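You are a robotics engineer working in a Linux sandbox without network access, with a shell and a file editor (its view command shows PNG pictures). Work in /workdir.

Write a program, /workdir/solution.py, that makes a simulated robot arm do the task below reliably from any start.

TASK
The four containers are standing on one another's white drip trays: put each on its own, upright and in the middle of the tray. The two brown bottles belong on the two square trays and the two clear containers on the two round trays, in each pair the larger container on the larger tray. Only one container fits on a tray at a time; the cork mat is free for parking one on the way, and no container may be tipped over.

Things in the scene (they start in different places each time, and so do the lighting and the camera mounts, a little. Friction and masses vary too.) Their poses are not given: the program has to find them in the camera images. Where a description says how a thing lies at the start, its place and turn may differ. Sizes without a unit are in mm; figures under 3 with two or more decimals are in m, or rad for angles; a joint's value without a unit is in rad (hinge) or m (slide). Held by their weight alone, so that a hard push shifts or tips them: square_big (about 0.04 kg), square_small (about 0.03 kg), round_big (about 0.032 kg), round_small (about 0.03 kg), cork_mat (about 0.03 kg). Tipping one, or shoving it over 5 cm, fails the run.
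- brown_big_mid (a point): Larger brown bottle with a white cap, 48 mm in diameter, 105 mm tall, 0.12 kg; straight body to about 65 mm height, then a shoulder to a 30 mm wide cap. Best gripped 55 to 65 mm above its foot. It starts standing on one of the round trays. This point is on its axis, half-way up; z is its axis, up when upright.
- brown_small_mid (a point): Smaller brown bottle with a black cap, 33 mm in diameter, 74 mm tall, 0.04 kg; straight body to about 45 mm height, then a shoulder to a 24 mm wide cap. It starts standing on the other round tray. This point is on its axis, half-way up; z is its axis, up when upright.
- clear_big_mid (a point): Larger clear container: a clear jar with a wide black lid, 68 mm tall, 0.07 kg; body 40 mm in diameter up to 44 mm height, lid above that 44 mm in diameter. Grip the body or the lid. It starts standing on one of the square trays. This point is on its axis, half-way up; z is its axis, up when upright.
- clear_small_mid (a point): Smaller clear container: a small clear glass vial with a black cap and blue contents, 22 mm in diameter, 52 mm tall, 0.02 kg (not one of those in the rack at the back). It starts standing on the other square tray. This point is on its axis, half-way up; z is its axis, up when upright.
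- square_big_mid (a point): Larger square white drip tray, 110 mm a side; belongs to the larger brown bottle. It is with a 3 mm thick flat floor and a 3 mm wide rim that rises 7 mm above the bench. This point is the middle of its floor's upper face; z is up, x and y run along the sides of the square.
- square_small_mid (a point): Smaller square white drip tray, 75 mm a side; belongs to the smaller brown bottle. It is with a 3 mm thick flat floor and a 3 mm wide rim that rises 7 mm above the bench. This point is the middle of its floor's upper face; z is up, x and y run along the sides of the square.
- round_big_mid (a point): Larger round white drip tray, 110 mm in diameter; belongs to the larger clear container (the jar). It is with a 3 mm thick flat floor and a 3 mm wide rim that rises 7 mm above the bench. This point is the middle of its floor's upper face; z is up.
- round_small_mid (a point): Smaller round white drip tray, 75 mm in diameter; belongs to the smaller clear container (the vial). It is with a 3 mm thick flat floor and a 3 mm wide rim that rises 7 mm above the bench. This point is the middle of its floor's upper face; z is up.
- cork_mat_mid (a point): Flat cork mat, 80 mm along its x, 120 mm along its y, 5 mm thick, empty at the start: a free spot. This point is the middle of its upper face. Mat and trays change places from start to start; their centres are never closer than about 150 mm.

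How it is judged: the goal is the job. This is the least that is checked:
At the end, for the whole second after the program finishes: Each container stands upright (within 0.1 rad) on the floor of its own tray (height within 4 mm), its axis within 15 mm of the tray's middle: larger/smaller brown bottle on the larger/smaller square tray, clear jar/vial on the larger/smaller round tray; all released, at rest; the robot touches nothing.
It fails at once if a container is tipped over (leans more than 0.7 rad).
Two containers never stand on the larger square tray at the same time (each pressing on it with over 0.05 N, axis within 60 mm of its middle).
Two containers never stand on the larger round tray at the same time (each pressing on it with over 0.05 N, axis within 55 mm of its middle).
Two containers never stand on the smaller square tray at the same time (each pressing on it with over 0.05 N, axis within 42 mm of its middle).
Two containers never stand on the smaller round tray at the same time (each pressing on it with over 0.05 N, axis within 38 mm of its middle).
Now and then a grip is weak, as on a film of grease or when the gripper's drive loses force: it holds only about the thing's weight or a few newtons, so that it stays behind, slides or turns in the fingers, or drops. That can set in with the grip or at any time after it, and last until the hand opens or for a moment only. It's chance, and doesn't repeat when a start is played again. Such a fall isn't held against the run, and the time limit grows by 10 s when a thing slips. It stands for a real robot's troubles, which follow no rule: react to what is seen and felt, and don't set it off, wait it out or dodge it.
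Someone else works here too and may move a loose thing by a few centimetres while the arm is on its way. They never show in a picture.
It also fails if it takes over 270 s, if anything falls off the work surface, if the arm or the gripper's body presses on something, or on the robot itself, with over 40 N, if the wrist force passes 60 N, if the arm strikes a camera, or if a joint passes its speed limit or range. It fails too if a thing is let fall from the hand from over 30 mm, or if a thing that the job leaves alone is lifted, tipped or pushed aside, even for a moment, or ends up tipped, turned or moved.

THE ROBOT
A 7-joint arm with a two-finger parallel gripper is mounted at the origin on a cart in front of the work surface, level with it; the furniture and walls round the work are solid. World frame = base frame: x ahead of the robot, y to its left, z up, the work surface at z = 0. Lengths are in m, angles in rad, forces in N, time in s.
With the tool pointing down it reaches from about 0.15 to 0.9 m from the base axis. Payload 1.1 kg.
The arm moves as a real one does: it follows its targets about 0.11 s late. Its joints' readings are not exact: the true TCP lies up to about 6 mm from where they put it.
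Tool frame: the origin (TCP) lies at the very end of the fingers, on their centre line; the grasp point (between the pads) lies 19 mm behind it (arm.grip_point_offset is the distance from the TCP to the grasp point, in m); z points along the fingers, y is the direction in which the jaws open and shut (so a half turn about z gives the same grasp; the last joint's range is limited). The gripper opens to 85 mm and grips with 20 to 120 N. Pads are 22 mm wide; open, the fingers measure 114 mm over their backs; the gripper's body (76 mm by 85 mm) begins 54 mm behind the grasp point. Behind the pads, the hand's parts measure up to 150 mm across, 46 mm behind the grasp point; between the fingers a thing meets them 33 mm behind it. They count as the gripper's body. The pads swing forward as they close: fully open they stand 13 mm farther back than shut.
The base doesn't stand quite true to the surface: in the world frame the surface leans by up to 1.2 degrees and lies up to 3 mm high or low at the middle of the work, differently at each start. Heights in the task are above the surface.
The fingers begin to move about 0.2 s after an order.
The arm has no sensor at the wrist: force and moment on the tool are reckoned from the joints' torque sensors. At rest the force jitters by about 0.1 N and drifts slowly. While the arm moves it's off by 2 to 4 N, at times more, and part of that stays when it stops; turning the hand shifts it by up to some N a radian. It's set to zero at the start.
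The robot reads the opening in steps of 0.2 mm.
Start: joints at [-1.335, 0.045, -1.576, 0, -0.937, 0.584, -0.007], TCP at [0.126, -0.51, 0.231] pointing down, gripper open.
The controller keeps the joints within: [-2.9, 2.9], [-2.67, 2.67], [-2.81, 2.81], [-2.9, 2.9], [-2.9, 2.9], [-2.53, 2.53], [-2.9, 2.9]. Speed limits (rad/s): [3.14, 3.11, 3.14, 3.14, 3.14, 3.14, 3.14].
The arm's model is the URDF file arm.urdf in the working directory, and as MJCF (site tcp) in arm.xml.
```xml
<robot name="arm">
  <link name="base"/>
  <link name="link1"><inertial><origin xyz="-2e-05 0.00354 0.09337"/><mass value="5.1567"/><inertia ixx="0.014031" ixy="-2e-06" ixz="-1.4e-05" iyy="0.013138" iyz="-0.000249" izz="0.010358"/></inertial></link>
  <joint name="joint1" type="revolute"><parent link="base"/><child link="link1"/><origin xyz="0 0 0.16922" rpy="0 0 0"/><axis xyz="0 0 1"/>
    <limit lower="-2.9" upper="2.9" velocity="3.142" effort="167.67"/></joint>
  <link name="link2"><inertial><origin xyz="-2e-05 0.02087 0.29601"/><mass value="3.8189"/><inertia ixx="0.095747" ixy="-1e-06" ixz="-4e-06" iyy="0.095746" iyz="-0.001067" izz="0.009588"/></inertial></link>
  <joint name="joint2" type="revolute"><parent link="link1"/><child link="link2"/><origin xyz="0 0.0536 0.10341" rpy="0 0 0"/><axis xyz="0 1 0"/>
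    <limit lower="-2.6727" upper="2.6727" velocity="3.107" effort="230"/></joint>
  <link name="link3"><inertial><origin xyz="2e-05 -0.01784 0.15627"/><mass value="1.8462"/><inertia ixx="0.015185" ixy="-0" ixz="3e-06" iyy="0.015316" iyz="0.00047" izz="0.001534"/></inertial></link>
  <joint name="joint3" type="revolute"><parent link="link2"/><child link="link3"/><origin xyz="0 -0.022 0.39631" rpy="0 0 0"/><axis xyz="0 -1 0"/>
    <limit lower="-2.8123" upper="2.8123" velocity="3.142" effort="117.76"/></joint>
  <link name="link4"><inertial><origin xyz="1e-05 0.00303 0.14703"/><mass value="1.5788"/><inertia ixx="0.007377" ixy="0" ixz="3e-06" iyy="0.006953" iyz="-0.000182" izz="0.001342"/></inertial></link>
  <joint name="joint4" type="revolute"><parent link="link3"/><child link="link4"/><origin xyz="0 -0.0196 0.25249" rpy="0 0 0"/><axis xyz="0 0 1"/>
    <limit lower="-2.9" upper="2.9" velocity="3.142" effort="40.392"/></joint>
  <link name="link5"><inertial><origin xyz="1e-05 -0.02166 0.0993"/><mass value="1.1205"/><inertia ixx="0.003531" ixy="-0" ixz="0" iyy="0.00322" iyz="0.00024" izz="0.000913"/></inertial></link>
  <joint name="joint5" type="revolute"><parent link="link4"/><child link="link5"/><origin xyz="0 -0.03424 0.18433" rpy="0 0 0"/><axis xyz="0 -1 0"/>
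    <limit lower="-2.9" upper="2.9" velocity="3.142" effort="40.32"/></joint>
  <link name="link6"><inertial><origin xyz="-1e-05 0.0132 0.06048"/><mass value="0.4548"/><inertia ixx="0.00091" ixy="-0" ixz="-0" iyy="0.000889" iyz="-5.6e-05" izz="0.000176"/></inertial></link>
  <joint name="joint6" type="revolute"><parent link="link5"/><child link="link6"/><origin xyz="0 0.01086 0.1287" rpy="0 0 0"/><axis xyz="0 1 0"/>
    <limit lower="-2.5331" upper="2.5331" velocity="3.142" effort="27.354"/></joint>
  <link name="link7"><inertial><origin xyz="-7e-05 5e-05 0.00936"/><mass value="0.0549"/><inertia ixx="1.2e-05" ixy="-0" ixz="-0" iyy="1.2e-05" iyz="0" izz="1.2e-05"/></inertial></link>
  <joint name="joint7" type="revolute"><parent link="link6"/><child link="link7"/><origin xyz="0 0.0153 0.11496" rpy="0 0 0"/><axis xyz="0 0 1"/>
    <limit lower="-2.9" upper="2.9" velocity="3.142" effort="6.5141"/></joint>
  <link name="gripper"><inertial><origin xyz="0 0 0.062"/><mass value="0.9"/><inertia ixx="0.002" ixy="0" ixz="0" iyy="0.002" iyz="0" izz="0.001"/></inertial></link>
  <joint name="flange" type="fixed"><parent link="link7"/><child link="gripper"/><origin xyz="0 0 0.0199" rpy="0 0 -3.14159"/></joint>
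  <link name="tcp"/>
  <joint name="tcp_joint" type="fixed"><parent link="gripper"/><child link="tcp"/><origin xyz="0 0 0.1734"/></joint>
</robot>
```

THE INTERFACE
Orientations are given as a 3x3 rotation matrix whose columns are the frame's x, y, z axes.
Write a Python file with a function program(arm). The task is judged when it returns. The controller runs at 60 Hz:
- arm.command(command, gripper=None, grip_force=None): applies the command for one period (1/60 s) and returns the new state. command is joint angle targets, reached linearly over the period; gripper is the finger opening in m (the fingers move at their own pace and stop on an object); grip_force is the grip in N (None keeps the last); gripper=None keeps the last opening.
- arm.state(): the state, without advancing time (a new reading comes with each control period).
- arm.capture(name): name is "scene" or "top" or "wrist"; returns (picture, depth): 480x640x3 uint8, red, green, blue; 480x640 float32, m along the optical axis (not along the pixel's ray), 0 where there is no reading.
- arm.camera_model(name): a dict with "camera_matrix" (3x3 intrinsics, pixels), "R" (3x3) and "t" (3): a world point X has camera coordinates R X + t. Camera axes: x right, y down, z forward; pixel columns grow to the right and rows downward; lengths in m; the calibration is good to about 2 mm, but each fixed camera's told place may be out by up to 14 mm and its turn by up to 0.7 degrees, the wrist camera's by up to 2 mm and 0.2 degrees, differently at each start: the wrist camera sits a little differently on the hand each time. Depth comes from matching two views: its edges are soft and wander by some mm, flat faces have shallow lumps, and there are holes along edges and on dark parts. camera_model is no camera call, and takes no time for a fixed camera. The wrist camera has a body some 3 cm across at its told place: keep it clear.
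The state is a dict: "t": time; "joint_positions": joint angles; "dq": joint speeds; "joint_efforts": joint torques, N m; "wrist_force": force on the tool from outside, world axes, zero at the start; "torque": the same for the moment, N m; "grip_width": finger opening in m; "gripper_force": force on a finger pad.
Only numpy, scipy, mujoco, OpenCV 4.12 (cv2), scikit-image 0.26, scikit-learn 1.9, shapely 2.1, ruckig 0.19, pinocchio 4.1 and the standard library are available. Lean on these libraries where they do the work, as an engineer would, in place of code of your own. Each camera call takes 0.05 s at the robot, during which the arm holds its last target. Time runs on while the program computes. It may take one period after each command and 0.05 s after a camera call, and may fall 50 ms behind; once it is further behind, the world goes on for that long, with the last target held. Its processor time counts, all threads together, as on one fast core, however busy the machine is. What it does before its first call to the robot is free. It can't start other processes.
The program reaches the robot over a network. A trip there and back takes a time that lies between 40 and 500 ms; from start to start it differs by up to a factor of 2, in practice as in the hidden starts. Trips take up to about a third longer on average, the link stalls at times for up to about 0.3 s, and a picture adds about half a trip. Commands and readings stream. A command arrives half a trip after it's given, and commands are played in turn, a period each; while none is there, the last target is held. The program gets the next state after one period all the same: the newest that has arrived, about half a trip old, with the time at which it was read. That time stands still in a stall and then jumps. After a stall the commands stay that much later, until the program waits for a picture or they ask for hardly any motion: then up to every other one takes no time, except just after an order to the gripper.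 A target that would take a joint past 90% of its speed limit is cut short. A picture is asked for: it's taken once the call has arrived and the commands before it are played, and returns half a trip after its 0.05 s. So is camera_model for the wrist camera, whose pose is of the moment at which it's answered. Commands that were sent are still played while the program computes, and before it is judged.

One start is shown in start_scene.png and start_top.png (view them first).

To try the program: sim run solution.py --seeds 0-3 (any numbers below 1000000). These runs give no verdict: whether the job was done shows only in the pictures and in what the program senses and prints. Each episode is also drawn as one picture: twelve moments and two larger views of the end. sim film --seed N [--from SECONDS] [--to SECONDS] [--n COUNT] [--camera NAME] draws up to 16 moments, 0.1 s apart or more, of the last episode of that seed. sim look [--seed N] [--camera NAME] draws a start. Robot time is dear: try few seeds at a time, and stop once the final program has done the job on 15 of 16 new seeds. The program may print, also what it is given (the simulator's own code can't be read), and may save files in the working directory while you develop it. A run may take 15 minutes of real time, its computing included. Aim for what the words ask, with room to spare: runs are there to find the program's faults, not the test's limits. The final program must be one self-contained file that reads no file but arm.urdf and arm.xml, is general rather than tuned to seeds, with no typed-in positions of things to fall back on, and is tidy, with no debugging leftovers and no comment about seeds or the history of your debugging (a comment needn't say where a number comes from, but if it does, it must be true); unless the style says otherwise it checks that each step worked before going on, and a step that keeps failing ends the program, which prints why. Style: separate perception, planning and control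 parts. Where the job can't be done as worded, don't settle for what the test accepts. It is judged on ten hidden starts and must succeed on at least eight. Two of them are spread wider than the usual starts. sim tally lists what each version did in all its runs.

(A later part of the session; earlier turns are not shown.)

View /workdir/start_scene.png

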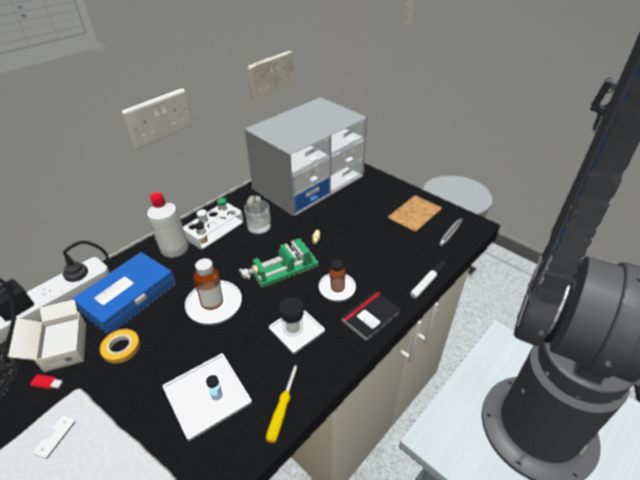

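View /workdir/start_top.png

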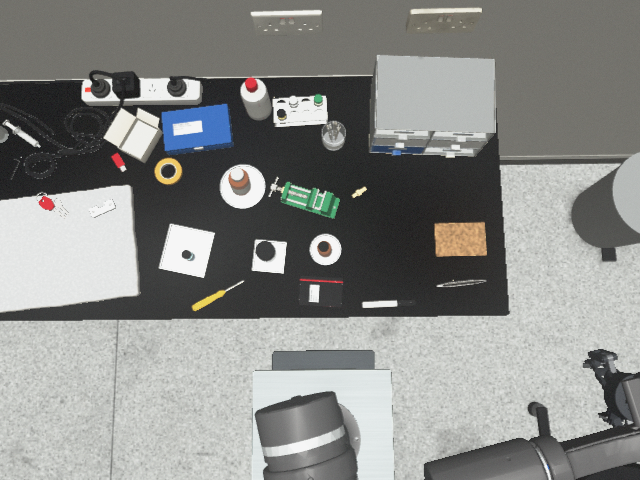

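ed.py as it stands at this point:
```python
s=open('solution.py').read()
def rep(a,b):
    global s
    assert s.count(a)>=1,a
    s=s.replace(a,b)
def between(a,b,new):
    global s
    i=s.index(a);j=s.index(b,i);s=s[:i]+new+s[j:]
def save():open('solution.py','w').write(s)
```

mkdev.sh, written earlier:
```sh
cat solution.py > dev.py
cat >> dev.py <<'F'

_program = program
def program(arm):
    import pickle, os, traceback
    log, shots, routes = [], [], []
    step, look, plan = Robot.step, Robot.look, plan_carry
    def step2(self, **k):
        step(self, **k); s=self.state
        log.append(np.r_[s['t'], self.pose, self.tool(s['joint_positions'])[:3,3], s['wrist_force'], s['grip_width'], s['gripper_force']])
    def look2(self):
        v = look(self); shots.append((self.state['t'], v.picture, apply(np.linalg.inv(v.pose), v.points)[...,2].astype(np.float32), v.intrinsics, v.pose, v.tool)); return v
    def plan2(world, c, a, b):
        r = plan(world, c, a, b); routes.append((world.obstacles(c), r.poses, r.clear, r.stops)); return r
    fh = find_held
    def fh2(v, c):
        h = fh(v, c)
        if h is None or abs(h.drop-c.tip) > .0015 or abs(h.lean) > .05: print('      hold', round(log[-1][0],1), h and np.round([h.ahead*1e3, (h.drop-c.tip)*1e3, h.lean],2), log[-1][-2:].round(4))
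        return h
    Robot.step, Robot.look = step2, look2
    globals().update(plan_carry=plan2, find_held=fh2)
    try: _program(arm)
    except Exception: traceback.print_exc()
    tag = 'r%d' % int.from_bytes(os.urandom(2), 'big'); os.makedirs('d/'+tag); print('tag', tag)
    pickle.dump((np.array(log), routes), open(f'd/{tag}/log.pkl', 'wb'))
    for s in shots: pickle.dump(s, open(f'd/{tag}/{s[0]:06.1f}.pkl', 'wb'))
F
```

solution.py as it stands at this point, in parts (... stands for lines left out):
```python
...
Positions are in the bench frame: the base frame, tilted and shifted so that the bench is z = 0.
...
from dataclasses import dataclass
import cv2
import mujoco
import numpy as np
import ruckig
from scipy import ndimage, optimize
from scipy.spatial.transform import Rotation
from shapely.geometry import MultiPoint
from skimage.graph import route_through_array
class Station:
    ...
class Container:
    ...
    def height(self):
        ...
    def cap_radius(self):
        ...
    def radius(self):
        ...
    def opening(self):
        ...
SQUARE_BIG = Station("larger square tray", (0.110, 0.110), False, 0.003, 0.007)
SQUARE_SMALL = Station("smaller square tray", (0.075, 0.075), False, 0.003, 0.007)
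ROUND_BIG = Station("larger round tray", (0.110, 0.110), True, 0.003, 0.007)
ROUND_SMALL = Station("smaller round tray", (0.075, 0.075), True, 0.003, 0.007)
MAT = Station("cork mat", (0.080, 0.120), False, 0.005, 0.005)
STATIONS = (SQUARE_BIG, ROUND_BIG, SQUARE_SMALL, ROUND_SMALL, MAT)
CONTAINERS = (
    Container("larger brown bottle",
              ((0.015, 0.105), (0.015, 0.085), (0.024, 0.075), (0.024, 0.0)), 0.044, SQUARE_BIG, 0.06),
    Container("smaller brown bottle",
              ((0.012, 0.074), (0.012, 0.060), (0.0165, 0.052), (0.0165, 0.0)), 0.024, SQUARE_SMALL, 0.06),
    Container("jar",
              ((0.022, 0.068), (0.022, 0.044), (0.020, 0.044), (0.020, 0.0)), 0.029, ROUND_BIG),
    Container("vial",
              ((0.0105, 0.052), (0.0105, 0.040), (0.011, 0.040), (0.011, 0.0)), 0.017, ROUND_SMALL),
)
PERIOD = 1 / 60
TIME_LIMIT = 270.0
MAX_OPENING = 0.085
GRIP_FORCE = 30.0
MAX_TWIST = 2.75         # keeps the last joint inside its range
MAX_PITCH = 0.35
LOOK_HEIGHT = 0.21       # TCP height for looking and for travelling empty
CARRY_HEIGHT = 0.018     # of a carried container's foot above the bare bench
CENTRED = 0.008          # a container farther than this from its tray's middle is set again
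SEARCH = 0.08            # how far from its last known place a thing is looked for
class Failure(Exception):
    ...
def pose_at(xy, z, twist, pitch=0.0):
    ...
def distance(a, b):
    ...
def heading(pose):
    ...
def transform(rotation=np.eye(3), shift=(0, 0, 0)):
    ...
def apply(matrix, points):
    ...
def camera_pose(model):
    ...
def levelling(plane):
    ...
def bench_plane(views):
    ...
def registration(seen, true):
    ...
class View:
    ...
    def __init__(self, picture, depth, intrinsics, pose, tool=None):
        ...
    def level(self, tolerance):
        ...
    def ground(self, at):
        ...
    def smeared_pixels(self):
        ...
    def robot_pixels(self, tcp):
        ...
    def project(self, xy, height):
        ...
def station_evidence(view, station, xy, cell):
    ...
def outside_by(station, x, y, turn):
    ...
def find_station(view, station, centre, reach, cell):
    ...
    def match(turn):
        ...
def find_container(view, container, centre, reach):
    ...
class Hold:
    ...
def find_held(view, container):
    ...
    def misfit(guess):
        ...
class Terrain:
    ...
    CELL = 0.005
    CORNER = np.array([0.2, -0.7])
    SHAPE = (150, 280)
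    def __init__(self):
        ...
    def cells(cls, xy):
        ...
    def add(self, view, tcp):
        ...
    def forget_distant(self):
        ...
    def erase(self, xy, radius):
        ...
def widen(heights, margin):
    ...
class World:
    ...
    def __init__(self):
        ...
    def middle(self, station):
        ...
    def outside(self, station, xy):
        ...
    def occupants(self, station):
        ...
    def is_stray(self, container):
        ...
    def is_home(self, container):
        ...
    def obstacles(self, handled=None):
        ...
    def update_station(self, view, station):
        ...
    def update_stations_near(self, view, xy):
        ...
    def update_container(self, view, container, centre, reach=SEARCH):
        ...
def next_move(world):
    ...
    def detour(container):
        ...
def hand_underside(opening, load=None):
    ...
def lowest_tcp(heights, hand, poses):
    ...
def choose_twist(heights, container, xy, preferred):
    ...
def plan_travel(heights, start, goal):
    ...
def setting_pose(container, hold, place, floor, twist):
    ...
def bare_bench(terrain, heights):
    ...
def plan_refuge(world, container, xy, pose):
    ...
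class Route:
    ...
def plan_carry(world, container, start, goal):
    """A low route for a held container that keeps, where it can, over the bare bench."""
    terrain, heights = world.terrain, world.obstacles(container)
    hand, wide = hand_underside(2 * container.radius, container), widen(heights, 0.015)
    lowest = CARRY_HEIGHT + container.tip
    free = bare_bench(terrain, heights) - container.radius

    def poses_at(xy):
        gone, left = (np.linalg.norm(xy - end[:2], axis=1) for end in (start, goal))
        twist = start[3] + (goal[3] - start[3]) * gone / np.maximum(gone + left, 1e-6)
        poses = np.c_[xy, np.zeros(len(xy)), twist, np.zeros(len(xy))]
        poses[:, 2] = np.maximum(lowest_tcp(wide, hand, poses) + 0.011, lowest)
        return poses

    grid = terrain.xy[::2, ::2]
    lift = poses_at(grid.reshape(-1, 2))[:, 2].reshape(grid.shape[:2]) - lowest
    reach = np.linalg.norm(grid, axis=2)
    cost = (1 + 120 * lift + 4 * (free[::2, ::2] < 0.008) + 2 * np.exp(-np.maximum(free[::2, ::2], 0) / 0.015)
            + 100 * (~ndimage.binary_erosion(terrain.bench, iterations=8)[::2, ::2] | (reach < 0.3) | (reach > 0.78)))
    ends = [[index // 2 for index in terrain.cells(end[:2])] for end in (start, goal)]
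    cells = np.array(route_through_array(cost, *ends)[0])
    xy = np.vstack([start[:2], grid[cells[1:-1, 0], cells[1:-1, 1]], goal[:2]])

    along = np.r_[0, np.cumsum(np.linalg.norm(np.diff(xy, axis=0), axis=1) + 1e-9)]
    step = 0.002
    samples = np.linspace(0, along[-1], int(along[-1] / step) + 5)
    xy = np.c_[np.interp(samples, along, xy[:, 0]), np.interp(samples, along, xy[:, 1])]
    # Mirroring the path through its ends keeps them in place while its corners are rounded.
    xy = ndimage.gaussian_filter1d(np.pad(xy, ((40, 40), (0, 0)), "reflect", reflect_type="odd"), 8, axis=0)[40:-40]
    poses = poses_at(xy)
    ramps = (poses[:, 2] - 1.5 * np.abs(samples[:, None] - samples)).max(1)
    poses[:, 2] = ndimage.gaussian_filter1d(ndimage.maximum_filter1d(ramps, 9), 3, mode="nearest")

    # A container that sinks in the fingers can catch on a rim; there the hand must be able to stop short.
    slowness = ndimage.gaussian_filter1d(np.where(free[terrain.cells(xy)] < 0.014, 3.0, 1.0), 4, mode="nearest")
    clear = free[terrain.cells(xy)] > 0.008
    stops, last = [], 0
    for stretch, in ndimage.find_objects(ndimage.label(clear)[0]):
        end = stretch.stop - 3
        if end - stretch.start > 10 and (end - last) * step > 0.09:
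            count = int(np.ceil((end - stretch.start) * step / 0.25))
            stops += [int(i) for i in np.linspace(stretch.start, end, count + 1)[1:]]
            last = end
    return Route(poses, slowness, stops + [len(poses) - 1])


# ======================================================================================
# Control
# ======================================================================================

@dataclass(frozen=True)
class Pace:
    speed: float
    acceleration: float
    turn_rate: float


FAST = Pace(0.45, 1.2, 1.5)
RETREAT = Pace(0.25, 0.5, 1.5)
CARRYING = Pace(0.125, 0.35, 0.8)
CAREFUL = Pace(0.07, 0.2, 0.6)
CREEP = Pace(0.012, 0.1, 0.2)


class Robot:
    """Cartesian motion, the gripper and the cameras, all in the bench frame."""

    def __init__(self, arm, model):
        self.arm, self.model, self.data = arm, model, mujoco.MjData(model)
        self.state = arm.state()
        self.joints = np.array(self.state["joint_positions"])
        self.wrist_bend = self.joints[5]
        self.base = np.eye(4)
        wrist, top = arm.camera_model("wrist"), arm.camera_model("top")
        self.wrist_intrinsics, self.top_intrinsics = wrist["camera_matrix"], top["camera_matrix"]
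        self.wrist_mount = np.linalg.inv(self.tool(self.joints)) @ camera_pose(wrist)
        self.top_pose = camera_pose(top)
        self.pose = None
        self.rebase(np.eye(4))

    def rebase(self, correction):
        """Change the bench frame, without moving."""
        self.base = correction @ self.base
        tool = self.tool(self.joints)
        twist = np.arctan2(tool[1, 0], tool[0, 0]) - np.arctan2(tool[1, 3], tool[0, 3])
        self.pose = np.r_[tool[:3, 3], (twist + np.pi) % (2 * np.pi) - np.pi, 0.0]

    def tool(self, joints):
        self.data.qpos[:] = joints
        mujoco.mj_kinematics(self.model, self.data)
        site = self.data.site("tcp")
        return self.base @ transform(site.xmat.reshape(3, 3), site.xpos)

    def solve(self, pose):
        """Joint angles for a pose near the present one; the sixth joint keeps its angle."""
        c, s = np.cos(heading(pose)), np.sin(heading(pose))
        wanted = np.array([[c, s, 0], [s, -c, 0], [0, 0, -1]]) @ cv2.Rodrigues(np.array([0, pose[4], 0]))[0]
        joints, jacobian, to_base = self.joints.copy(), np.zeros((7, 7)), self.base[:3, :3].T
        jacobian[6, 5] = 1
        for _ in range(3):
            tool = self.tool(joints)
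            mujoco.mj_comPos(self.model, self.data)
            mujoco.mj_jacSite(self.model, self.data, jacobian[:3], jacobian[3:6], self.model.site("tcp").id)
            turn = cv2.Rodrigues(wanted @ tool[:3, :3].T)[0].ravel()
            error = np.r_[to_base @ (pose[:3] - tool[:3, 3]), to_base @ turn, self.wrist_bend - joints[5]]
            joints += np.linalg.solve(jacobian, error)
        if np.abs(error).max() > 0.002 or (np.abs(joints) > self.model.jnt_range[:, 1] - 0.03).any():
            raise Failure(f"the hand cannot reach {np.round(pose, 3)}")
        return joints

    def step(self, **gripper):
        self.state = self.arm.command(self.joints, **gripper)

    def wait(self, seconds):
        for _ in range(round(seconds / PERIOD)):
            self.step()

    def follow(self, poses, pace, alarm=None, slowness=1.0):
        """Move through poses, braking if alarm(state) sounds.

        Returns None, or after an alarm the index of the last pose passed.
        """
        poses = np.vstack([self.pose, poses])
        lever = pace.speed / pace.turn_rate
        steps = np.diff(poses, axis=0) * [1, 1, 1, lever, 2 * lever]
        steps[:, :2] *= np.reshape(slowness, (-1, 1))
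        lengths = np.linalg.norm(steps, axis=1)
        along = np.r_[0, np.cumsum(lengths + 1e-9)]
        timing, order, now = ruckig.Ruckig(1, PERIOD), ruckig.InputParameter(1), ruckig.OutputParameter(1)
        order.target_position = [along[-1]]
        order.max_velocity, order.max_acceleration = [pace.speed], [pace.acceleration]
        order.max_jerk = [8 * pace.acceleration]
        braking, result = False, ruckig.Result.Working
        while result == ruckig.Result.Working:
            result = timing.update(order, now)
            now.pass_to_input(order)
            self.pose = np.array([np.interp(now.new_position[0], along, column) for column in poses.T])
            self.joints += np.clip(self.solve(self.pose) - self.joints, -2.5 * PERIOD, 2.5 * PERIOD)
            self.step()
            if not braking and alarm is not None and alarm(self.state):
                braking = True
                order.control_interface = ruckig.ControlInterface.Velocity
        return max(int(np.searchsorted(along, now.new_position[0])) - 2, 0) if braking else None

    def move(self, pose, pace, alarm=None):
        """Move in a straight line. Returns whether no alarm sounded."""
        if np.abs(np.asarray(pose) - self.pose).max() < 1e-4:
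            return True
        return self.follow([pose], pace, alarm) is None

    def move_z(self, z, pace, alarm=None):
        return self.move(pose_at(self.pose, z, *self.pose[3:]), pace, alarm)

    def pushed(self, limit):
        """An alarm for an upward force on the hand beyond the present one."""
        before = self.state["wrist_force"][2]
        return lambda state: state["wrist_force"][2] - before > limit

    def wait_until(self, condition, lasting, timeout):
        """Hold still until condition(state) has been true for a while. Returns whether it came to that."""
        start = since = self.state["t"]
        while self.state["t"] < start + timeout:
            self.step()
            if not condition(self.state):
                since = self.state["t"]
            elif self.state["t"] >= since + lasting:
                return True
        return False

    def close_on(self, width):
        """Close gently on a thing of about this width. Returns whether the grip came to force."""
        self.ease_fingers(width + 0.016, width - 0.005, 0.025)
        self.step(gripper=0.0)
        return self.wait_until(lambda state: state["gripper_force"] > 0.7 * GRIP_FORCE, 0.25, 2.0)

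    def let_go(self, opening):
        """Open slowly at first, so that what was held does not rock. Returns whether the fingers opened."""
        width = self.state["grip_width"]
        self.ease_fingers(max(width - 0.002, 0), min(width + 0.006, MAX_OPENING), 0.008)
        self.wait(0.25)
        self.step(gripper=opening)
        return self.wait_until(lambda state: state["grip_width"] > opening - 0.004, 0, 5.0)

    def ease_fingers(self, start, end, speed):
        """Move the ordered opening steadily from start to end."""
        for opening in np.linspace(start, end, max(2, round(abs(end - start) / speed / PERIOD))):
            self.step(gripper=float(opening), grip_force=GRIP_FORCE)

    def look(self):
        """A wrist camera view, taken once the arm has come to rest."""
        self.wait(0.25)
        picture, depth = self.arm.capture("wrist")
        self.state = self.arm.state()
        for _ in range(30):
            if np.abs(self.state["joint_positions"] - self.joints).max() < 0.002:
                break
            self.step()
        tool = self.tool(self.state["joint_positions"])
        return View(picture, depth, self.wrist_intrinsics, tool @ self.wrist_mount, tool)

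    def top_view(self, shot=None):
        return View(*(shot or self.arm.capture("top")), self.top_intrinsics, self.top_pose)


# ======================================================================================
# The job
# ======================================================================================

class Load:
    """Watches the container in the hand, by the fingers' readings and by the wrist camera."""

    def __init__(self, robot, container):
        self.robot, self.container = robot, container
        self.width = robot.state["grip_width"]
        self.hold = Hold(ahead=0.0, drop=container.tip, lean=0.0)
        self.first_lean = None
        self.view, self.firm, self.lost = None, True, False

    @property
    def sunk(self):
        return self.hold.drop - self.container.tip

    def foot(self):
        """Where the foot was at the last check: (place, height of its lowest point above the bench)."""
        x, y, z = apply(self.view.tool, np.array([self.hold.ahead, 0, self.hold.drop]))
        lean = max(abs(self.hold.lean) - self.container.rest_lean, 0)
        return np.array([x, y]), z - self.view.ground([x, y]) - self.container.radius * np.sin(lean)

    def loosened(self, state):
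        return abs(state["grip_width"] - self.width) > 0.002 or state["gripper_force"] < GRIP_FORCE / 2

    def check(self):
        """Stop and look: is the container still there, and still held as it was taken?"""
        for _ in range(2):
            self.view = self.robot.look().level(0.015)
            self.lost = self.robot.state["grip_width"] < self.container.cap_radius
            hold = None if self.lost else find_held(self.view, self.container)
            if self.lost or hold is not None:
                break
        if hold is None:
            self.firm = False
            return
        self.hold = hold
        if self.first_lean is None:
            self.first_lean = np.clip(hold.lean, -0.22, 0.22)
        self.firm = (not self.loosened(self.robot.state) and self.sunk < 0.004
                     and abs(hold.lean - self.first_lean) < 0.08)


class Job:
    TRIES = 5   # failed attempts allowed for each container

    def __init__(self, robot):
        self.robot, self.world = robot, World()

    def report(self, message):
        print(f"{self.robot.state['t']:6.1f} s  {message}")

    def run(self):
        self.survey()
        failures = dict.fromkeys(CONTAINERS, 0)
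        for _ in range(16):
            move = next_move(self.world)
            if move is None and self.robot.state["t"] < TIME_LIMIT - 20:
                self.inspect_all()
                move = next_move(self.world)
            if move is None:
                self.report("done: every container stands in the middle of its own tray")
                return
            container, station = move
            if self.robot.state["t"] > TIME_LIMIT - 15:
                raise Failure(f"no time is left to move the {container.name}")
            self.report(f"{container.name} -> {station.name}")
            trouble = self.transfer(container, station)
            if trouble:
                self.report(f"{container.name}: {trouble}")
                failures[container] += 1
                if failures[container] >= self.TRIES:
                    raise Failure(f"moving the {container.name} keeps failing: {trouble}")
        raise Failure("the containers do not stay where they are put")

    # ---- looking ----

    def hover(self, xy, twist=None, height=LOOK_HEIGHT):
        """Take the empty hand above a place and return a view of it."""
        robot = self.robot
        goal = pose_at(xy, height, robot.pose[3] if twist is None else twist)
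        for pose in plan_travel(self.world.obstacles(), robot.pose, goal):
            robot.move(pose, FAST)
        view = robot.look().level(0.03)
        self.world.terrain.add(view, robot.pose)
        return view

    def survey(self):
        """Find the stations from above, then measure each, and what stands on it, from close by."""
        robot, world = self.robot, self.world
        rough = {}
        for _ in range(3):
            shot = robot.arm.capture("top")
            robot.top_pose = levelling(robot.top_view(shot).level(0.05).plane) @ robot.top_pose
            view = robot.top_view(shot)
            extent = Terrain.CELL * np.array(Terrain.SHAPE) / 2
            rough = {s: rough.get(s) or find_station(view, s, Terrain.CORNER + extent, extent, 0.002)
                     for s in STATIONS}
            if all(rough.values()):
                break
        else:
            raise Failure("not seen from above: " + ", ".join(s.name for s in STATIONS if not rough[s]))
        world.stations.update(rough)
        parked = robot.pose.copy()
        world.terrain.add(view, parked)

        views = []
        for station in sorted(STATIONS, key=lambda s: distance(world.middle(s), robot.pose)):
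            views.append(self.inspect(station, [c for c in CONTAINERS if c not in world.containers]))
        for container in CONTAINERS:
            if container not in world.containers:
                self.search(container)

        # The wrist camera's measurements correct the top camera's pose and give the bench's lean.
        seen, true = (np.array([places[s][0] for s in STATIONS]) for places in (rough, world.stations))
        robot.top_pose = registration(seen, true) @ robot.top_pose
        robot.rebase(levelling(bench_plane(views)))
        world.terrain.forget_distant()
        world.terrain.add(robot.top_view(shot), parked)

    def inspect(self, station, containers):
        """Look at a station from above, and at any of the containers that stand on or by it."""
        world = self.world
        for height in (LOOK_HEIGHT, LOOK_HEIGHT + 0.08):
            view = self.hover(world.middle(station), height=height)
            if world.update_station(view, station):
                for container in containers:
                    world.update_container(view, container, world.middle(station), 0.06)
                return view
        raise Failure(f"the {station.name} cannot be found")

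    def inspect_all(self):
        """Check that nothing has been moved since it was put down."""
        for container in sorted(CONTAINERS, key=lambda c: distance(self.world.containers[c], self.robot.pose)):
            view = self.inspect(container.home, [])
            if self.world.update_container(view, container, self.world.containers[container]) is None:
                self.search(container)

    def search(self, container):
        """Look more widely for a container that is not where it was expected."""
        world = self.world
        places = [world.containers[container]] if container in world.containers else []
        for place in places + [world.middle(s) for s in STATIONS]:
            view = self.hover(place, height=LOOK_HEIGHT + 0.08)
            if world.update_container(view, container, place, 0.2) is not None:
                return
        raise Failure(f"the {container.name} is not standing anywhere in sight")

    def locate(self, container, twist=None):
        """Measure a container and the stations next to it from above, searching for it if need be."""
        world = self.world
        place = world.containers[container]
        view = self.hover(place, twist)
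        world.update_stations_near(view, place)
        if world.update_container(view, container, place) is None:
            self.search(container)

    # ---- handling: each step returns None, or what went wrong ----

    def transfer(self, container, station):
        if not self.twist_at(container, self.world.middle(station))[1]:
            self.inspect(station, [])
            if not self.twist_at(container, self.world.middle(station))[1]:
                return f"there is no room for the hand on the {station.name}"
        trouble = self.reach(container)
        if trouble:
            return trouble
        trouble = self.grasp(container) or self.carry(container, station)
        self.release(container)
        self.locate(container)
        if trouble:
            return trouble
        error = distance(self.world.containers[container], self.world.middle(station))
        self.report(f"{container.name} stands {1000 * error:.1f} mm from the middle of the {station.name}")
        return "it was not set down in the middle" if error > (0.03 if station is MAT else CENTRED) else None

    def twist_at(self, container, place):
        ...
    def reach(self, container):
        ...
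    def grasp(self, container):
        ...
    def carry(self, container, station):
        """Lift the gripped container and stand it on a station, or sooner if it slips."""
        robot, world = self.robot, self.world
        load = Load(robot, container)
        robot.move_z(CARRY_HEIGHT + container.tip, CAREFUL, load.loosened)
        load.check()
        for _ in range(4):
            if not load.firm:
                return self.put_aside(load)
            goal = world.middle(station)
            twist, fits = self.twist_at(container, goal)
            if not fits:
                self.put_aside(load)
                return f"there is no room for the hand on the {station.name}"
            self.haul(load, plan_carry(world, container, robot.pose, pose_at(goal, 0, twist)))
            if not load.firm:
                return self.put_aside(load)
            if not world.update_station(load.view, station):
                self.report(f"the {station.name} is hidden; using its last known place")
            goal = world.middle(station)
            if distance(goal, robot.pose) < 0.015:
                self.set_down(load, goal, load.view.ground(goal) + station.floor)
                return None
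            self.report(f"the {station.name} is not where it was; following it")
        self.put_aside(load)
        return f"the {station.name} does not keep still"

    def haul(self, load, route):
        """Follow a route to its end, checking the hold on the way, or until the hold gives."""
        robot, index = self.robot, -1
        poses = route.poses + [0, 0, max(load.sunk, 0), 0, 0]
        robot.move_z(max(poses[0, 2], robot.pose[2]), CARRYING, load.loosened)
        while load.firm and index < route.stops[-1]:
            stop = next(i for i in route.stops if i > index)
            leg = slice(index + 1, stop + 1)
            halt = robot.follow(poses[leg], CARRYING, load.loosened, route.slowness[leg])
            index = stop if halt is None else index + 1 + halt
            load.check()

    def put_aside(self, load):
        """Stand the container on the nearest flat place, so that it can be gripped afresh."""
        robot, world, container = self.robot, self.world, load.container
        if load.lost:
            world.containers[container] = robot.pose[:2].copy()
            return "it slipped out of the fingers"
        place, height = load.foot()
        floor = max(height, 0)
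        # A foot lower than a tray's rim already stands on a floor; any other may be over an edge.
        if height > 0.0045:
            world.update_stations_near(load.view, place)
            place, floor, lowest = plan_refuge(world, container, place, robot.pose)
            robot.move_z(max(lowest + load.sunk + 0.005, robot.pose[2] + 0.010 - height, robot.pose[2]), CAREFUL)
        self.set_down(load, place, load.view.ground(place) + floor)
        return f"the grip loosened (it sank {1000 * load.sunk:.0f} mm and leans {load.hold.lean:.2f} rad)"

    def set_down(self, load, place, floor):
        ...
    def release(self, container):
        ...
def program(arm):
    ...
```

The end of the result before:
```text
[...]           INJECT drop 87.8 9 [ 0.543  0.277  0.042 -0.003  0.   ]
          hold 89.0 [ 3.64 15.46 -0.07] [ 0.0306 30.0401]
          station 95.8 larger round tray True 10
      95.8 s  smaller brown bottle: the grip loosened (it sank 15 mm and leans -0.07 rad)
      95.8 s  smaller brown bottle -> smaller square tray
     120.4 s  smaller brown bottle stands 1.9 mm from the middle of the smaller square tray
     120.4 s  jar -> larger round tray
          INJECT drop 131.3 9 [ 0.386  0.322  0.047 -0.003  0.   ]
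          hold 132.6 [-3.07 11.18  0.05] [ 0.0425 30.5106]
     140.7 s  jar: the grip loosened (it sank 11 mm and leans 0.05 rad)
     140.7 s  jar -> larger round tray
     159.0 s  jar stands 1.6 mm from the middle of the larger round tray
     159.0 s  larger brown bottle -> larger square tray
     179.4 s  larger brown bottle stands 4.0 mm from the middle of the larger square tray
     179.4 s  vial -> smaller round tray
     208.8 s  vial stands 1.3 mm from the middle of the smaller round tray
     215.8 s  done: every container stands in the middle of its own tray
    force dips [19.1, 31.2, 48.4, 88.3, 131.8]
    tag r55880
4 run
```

```bash
cd /workdir; python - <<'E'
from ed import *
between("        for _ in range(4):\n            if not load.firm","    def haul(",'''        goal = world.middle(station)
        for _ in range(4):
            twist, fits = self.twist_at(container, goal)
            if load.firm and fits:
                self.haul(load, plan_carry(world, container, robot.pose, pose_at(goal, 0, twist)))
            if not (load.firm and fits):
                break
            if not world.update_station(load.view, station):
                self.report(f"the {station.name} is hidden; stepping back to see what is behind the hand")
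                goal = world.middle(station) - 0.045 * load.view.tool[:2, 0]
                continue
            goal = world.middle(station)
            if distance(goal, robot.pose) < 0.015:
                self.set_down(load, goal, load.view.ground(goal) + station.floor)
                return None
            self.report(f"the {station.name} is not where it was; following it")
        self.put_aside(load)
        if load.lost:
            return "it slipped out of the fingers"
        if not load.firm:
            return f"the grip loosened (it sank {1000 * load.sunk:.0f} mm and leans {load.hold.lean:.2f} rad)"
        return f"the hand could not get over the {station.name}"

''')
rep('''            world.containers[container] = robot.pose[:2].copy()
            return "it slipped out of the fingers"
''','''            world.containers[container] = robot.pose[:2].copy()
            return
''')
rep('''load.view.ground(place) + floor)
        return f"the grip loosened (it sank {1000 * load.sunk:.0f} mm and leans {load.hold.lean:.2f} rad)"
''','''load.view.ground(place) + floor)
''')
rep('''        if not self.twist_at(container, self.world.middle(station))[1]:
            self.inspect''','''        """Move one container to a station and check where it ended up."""
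        if not self.twist_at(container, self.world.middle(station))[1]:
            self.inspect''')
rep("# ---- handling: each step returns None, or what went wrong ----","# ---- handling: transfer, reach, grasp and carry return None, or what went wrong ----")
save()
E
awk 'length>120' solution.py; python -m pyflakes solution.py 2>&1 | head; sed -n '1,/^class Job/p' solution.py | sed -n '100,480p'
```

```bash
cd /workdir; sh mkdev.sh; cp dev.py fault.py; cat >> fault.py <<'F'

_p2 = program
def program(arm):
    carry = Job.carry
    def c2(self, c, s):
        m, turn = self.world.stations[s]; a = heading(pose_at(m, 0, self.twist_at(c, m)[0]))
        self.world.stations[s] = (m + .055*np.array([np.cos(a), np.sin(a)]), turn); print('      INJECT belief ahead')
        return carry(self, c, s)
    Job.carry = c2
    _p2(arm)
F
sim run fault.py --seeds 35 | grep -v -e drawn -e printed
```

```text


def distance(a, b):
    return float(np.hypot(a[0] - b[0], a[1] - b[1]))


def heading(pose):
    """Direction of the tool's x axis on the bench, for one pose or an array of them."""
    pose = np.asarray(pose)
    return np.arctan2(pose[..., 1], pose[..., 0]) + pose[..., 3]


# ======================================================================================
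# Perception
# ======================================================================================

def transform(rotation=np.eye(3), shift=(0, 0, 0)):
    matrix = np.eye(4)
    matrix[:3, :3], matrix[:3, 3] = rotation, shift
    return matrix


def apply(matrix, points):
    return points @ matrix[:3, :3].T + matrix[:3, 3]


def camera_pose(model):
    """Camera-to-base transform of a camera model."""
    return np.linalg.inv(transform(model["R"], model["t"]))


def levelling(plane):
    """The transform that takes the plane z = a x + b y + c to z = 0."""
    turn = Rotation.align_vectors([[0, 0, 1]], [[-plane[0], -plane[1], 1]])[0].as_matrix()
    return transform(turn, turn @ [0, 0, -plane[2]])


def bench_plane(views):
    """One plane through the patches of bench that lie under the hand in several wrist views."""
    patch = 0.08 * np.array([[1, 0], [-1, 0], [0, 1], [0, -1]])
    xy = [view.tool[:2, 3] + patch for view in views]
    z = np.concatenate([view.ground(places) for view, places in zip(views, xy)])
    return np.linalg.lstsq(np.c_[np.vstack(xy), np.ones(len(z))], z, rcond=None)[0]


def registration(seen, true):
    """The turn and shift on the bench that take places to where they truly are, outliers ignored."""
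    fit = cv2.estimateAffinePartial2D(np.float32(seen), np.float32(true), ransacReprojThreshold=0.008)[0]
    turn = Rotation.from_euler("z", 0 if fit is None else np.arctan2(fit[1, 0], fit[0, 0])).as_matrix()
    return transform(turn, [*np.median(true - seen @ turn[:2, :2].T, axis=0), 0])


class View:
    """A colour and depth picture, with a 3-D point (NaN if none) for each pixel.

    pose is the camera's; tool is the hand's, for a wrist view, or None.
    """

    def __init__(self, picture, depth, intrinsics, pose, tool=None):
        self.picture, self.depth, self.intrinsics, self.pose, self.tool = picture, depth, intrinsics, pose, tool
        rows, columns = np.indices(depth.shape)
        z = np.where(depth > 0, depth, np.nan)
        (fx, _, cx), (_, fy, cy) = intrinsics[:2]
        self.points = apply(pose, np.dstack([(columns - cx) / fx * z, (rows - cy) / fy * z, z]))
        self.plane = np.zeros(3)
        self.heights = self.points[..., 2]

    def level(self, tolerance):
        """Fit the dark bench, expected within tolerance of z = 0, and measure heights from it."""
        points = self.points[::4, ::4]
        grey = cv2.cvtColor(self.picture, cv2.COLOR_RGB2GRAY)[::4, ::4]
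        points = points[(np.abs(points[..., 2]) < tolerance) & (grey < 110)]
        if len(points) < 300:
            return self
        terms = np.c_[points[:, :2], np.ones(len(points))]
        plane = np.array([0, 0, np.median(points[:, 2])])
        for limit in np.geomspace(tolerance, 0.006 if self.tool is None else 0.002, 7):
            near = np.abs(terms @ plane - points[:, 2]) < limit
            plane = np.linalg.lstsq(terms[near], points[near, 2], rcond=None)[0]
        self.plane = plane
        self.heights = self.points[..., 2] - self.ground(self.points)
        return self

    def ground(self, at):
        """z of the bench under a place, as this view has it."""
        at = np.asarray(at)
        return at[..., :2] @ self.plane[:2] + self.plane[2]

    def smeared_pixels(self):
        """Pixels just behind a depth edge, whose depth is a blend of both sides."""
        window, jump = (5, 0.02) if self.tool is None else (9, 0.012)
        depth = cv2.medianBlur(np.where(self.depth > 0, self.depth, 9).astype(np.float32), 3)
        return np.abs(self.depth - cv2.erode(depth, np.ones((window, window)))) > jump

    def robot_pixels(self, tcp):
        """Pixels that show the robot, or the blurred depth round it, when its hand is up at tcp."""
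        xy = self.points[..., :2]
        along = np.clip(xy @ tcp[:2] / (tcp[:2] @ tcp[:2]), 0, 1)
        by_the_arm = np.linalg.norm(xy - along[..., None] * tcp[:2], axis=2) < 0.25
        robot = by_the_arm & (self.points[..., 2] > tcp[2] - 0.015)
        return cv2.dilate(robot.astype(np.uint8), np.ones((21, 21))) > 0

    def project(self, xy, height):
        """Pixel coordinates of places at a height above the bench."""
        points = np.dstack([xy, self.ground(xy) + height])
        pixels = apply(np.linalg.inv(self.pose), points) @ self.intrinsics.T
        return (pixels[..., :2] / pixels[..., 2:]).astype(np.float32)


def station_evidence(view, station, xy, cell):
    """For a grid of places: +1 where flat and coloured like the station, -1 for other ground, 0 if hidden.

    Brightness is judged against the surroundings, as glare can make the dark bench glow.
    """
    pixels = view.project(xy, 0.005)
    picture = cv2.remap(view.picture, pixels, None, cv2.INTER_LINEAR, borderMode=cv2.BORDER_REPLICATE)
    grey = cv2.cvtColor(picture, cv2.COLOR_RGB2GRAY).astype(np.float32)
    window = np.ones((2 * round(0.008 / cell) + 1,) * 2)
    darkest, brightest = cv2.erode(grey, window), cv2.dilate(grey, window)
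    bright = grey > darkest + np.maximum(0.42 * (brightest - darkest), 20)
    red, _, blue = cv2.split(cv2.blur(picture, (3, 3)).astype(np.float32))
    warmth = (red - blue) / np.maximum(np.maximum(red, blue), 1)
    coloured = warmth > 0.2 if station is MAT else np.abs(warmth) < 0.28

    limit = 0.02 if view.tool is None else 0.012
    hidden = cv2.morphologyEx((view.heights > limit).astype(np.uint8), cv2.MORPH_CLOSE, np.ones((7, 7)))
    shown = cv2.remap(1 - hidden, pixels, None, cv2.INTER_NEAREST)
    off_bench = cv2.remap((view.heights < -limit).astype(np.uint8), pixels, None, cv2.INTER_NEAREST) > 0
    return (np.where(bright & coloured & ~off_bench, 1, -1) * shown).astype(np.float32)


def outside_by(station, x, y, turn):
    """How far places, given from a station's middle, lie outside its edge (negative: inside)."""
    if station.round:
        return np.hypot(x, y) - station.size[0] / 2
    c, s = np.cos(turn), np.sin(turn)
    return np.maximum(np.abs(c * x + s * y) - station.size[0] / 2, np.abs(c * y - s * x) - station.size[1] / 2)


def find_station(view, station, centre, reach, cell):
    """Match a station's outline within reach (along x, along y) of centre.

    Returns (middle, turn), or None if too little of such an outline shows.
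    """
    band = 0.005
    half = int((np.hypot(*station.size) / 2 + band) / cell) + 1
    steps = [int(r / cell) for r in reach]
    axes = [c + cell * np.arange(-n - half, n + half + 1) for c, n in zip(centre, steps)]
    plan = station_evidence(view, station, np.dstack(np.meshgrid(*axes, indexing="ij")), cell)
    x, y = cell * np.mgrid[-half:half + 1, -half:half + 1]

    def match(turn):
        gap = outside_by(station, x, y, turn)
        template = (np.clip(-gap / cell, -1, 1) * (np.abs(gap) < band)).astype(np.float32)
        template /= np.abs(template).sum()
        scores = cv2.matchTemplate(plan, template, cv2.TM_CCORR)
        shown = cv2.matchTemplate(np.abs(plan), np.abs(template), cv2.TM_CCORR)
        merit = scores - 0.5 * shown    # a hidden stretch of outline costs less than a wrong one
        i, j = np.unravel_index(merit.argmax(), merit.shape)
        return merit[i, j], turn, scores[i, j], shown[i, j], i, j

    if station.round:
        best = match(0.0)
    else:
        period = 90 if station.size[0] == station.size[1] else 180
        best = max(match(turn) for turn in np.radians(np.arange(0, period, 6)))
        best = max([best] + [match(best[1] + turn) for turn in np.radians([-3, -1.5, 1.5, 3])])
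    _, turn, score, shown, i, j = best
    if score < 0.28 or score < 0.77 * shown:
        return None
    return np.array([axes[0][i + half], axes[1][j + half]]), turn


def find_container(view, container, centre, reach):
    """Find an upright container by its cap: a flat disc of the right size at the right height.

    Returns (place of its axis half-way up, height of its foot above the bench), or None.
    """
    xy, feet = view.points[..., :2], view.heights - container.height
    below_hand = view.points[..., 2] < view.tool[2, 3]
    near = below_hand & (np.linalg.norm(xy - centre, axis=2) < reach + container.radius)
    band = ndimage.binary_opening(near & (feet > -0.004) & (feet < 0.012), np.ones((2, 2)))
    labels, count = ndimage.label(cv2.morphologyEx(band.astype(np.uint8), cv2.MORPH_CLOSE, np.ones((7, 7))))
    found = []
    for label in range(1, count + 1):
        blob = (labels == label) & band
        if blob.sum() < 40:
            continue
        terms, levels = np.c_[xy[blob] - xy[blob].mean(0), np.ones(blob.sum())], feet[blob]
        foot = np.percentile(levels, 70)
        cap = np.abs(levels - foot) < 0.0025
        if cap.sum() < 30:
            continue
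        for _ in range(2):
            plane = np.linalg.lstsq(terms[cap], levels[cap], rcond=None)[0]
            cap = np.abs(levels - terms @ plane) < 0.002
        if cap.sum() < 30 or np.hypot(*plane[:2]) > 0.3:
            continue
        disc = MultiPoint(cv2.convexHull(xy[blob][cap].astype(np.float32))[:, 0]).convex_hull
        if disc.area == 0:
            continue
        middle = np.array(disc.centroid.coords[0])
        size = np.sqrt(disc.area / np.pi)
        roundness = 4 * np.pi * disc.area / disc.length ** 2
        away = np.linalg.norm(xy - middle, axis=2)
        inner = near & (away < 0.7 * container.cap_radius)
        face = inner & (np.abs(feet - foot) < 0.004)
        solid = face.sum() > max(15, 0.7 * inner.sum())
        around = view.heights[below_hand & (np.abs(away - container.radius - 0.012) < 0.005)]
        free_standing = np.sum(around < 0.02) > 0.3 * len(around)
        if solid and free_standing and roundness > 0.9 and abs(size - container.cap_radius) < 0.0035:
            *slope, foot = np.linalg.lstsq(np.c_[xy[face] - middle, np.ones(face.sum())], feet[face], rcond=None)[0]
            found.append((middle + np.array(slope) * container.height / 2, foot))
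    return min(found, key=lambda f: distance(f[0], centre), default=None)


@dataclass
class Hold:
    """How a container sits between the fingers."""
    ahead: float    # middle of its foot along the tool's x axis
    drop: float     # middle of its foot below the TCP
    lean: float     # of its top towards the tool's x axis


def find_held(view, container):
    """Fit the container's outline to the slice of points midway between the fingers."""
    points = apply(np.linalg.inv(view.tool), view.points[view.heights > 0.012])
    x, y, up = points[:, 0], points[:, 1], -points[:, 2]
    keep = (np.abs(y) < 0.004) & (np.abs(x) < 0.05) & (up > -0.03) & (up < 0.068)
    if keep.sum() < 150:
        return None
    section = np.c_[x[keep], up[keep]][::keep.sum() // 150]
    corners = np.array([(-container.cap_radius, container.height), *container.outline])
    starts, edges = corners[:-1], np.diff(corners, axis=0)

    def misfit(guess):
        ahead, drop, lean = guess
        c, s = np.cos(lean), np.sin(lean)
        local = ((section - [ahead, -drop]) @ [[c, s], [-s, c]])[:, None] - starts
        along = np.clip((local * edges).sum(2) / (edges ** 2).sum(1), 0, 1)
        return np.linalg.norm(local - along[..., None] * edges, axis=2).min(1)

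    top = np.percentile(section[:, 1], 85)
    fits = [optimize.least_squares(
        misfit, [-np.sin(lean) * container.height * 0.7, np.cos(lean) * container.height - top, lean],
        loss="cauchy", f_scale=0.001, x_scale=[1, 1, 20], max_nfev=30) for lean in (0, -0.35, 0.35)]
    best = min(fits, key=lambda fit: fit.cost)
    return Hold(*best.x) if np.mean(best.fun < 0.002) > 0.6 else None


class Terrain:
    """Heights of what stands on the bench, on a grid that covers the arm's reach ahead."""
    CELL = 0.005
    CORNER = np.array([0.2, -0.7])
    SHAPE = (150, 280)

    def __init__(self):
        self.xy = self.CORNER + self.CELL * (np.dstack(np.indices(self.SHAPE)) + 0.5)
        self.heights = np.zeros(self.SHAPE, np.float32)
        self.seen_closely = np.zeros(self.SHAPE, bool)
        self.bench = np.zeros(self.SHAPE, bool)

    @classmethod
    def cells(cls, xy):
        index = np.floor((xy - cls.CORNER) / cls.CELL).astype(int)
        return tuple(np.clip(index[..., k], 0, cls.SHAPE[k] - 1) for k in (0, 1))

    def add(self, view, tcp):
        """Merge a view. Where the wrist camera has looked, the top camera only adds what is new."""
        close = view.tool is not None
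        points, heights = view.points, view.heights
        on_grid = (points[..., :2] > self.CORNER) & (points[..., :2] < self.xy[-1, -1])
        keep = (heights > -0.02) & on_grid.all(2) & ~view.smeared_pixels() & ~view.robot_pixels(tcp)
        highest = np.full(self.SHAPE, -1.0)
        np.maximum.at(highest, self.cells(points[keep][:, :2]), heights[keep])
        seen = highest > -1
        self.bench |= ndimage.binary_closing(seen, iterations=3)
        if close:
            self.seen_closely |= seen
            # The side of a tall thing may show without its top.
            highest = np.where(highest > 0.015, np.maximum(highest, self.heights), highest)
        else:
            seen &= ~self.seen_closely | (highest > widen(self.heights, 0.02) + 0.02)
        self.heights[seen] = np.where(highest > (0.004 if close else 0.012), highest, 0)[seen]

    def forget_distant(self):
        self.heights[~self.seen_closely] = 0

    def erase(self, xy, radius):
        """Forget what stood at a place."""
        self.heights[np.linalg.norm(self.xy - xy, axis=2) < radius + 0.013] = 0


def widen(heights, margin):
    size = 2 * round(margin / Terrain.CELL) + 1
    return cv2.dilate(heights, cv2.getStructuringElement(cv2.MORPH_ELLIPSE, (size, size)))


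class World:
    """The latest known places of stations, containers and clutter."""

    def __init__(self):
        self.terrain = Terrain()
        self.stations = {}      # station -> (middle, turn)
        self.containers = {}    # container -> place of its axis

    def middle(self, station):
        return self.stations[station][0]

    def outside(self, station, xy):
        middle, turn = self.stations[station]
        return outside_by(station, xy[..., 0] - middle[0], xy[..., 1] - middle[1], turn)

    def occupants(self, station):
        return [c for c, xy in self.containers.items() if self.outside(station, xy) < c.radius / 2]

    def is_stray(self, container):
        return not any(container in self.occupants(station) for station in STATIONS)

    def is_home(self, container):
        return distance(self.containers[container], self.middle(container.home)) < CENTRED

    def obstacles(self, handled=None):
        """Height grid of everything but the container being handled."""
        if handled is not None:
            self.terrain.erase(self.containers[handled], handled.radius)
        heights = self.terrain.heights.copy()
        for station in self.stations:
            heights[self.outside(station, self.terrain.xy) < 0] = station.top
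        for container, xy in self.containers.items():
            if container is not handled:
                covered = np.linalg.norm(self.terrain.xy - xy, axis=2) < container.radius + 0.003
                np.maximum(heights, (container.height + 0.005) * covered, out=heights)
        return heights

    def update_station(self, view, station):
        found = find_station(view, station, self.middle(station), (SEARCH, SEARCH), 0.001)
        if found is None:
            return False
        heights = self.terrain.heights
        heights[(self.outside(station, self.terrain.xy) < 0.005) & (heights < 0.012)] = 0
        self.stations[station] = found
        return True

    def update_stations_near(self, view, xy):
        for station in STATIONS:
            if self.outside(station, xy) < 0.05:
                self.update_station(view, station)

    def update_container(self, view, container, centre, reach=SEARCH):
        """Returns the height of its foot, or None if it is not seen."""
        found = find_container(view, container, centre, reach)
        if found is None:
            return None
        self.containers[container], foot = found
        return foot


# ======================================================================================
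# Planning
# ======================================================================================

def next_move(world):
    """The next (container, station) to carry out, or None when all are home."""
    todo = [c for c in CONTAINERS if not world.is_home(c)]
    if not todo:
        return None
    ready = [c for c in todo if set(world.occupants(c.home)) <= {c}]
    for container in filter(world.is_stray, todo):
        if container in ready:
            return container, container.home
        if not world.occupants(MAT):
            return container, MAT
    if ready:
        return ready[0], ready[0].home
    in_the_way = [c for c in todo if any(c in world.occupants(o.home) for o in todo if o is not c)]
    if world.occupants(MAT) or not in_the_way:
        raise Failure("the trays are blocked and the mat is not free")

    def detour(container):
        here, mat, home = world.containers[container], world.middle(MAT), world.middle(container.home)
```

```text
seed 35: ran (160.99 s, 6.12 s of it while the program computed)
  peaks (forces smoothed over 0.04 s; joint_speed as a share of its limit): {'wrist_N': 13.11, 'joint_speed': 0.36}
      10.3 s  vial -> cork mat
          INJECT belief ahead
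          station 30.2 cork mat True 53
      30.6 s  the cork mat is not where it was; following it
      39.7 s  vial stands 2.2 mm from the middle of the cork mat
      39.7 s  smaller brown bottle -> smaller square tray
          INJECT belief ahead
          station 56.8 smaller square tray False 0
      57.2 s  the smaller square tray is hidden; stepping back to see what is behind the hand
          station 59.3 smaller square tray True 56
      66.2 s  smaller brown bottle stands 2.9 mm from the middle of the smaller square tray
      66.2 s  jar -> larger round tray
          INJECT belief ahead
          station 84.6 larger round tray False 0
      85.0 s  the larger round tray is hidden; stepping back to see what is behind the hand
          station 87.1 larger round tray True 54
      93.8 s  jar stands 1.1 mm from the middle of the larger round tray
      93.8 s  larger brown bottle -> larger square tray
          INJECT belief ahead
          station 116.3 larger square tray True 54
     116.7 s  the larger square tray is not where it was; following it
     125.5 s  larger brown bottle stands 2.4 mm from the middle of the larger square tray
     125.5 s  vial -> smaller round tray
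          INJECT belief ahead
          station 143.6 smaller round tray True 53
     144.0 s  the smaller round tray is not where it was; following it
     152.8 s  vial stands 2.2 mm from the middle of the smaller round tray
     159.0 s  done: every container stands in the middle of its own tray
    force dips []
    tag r27215
1 run
```

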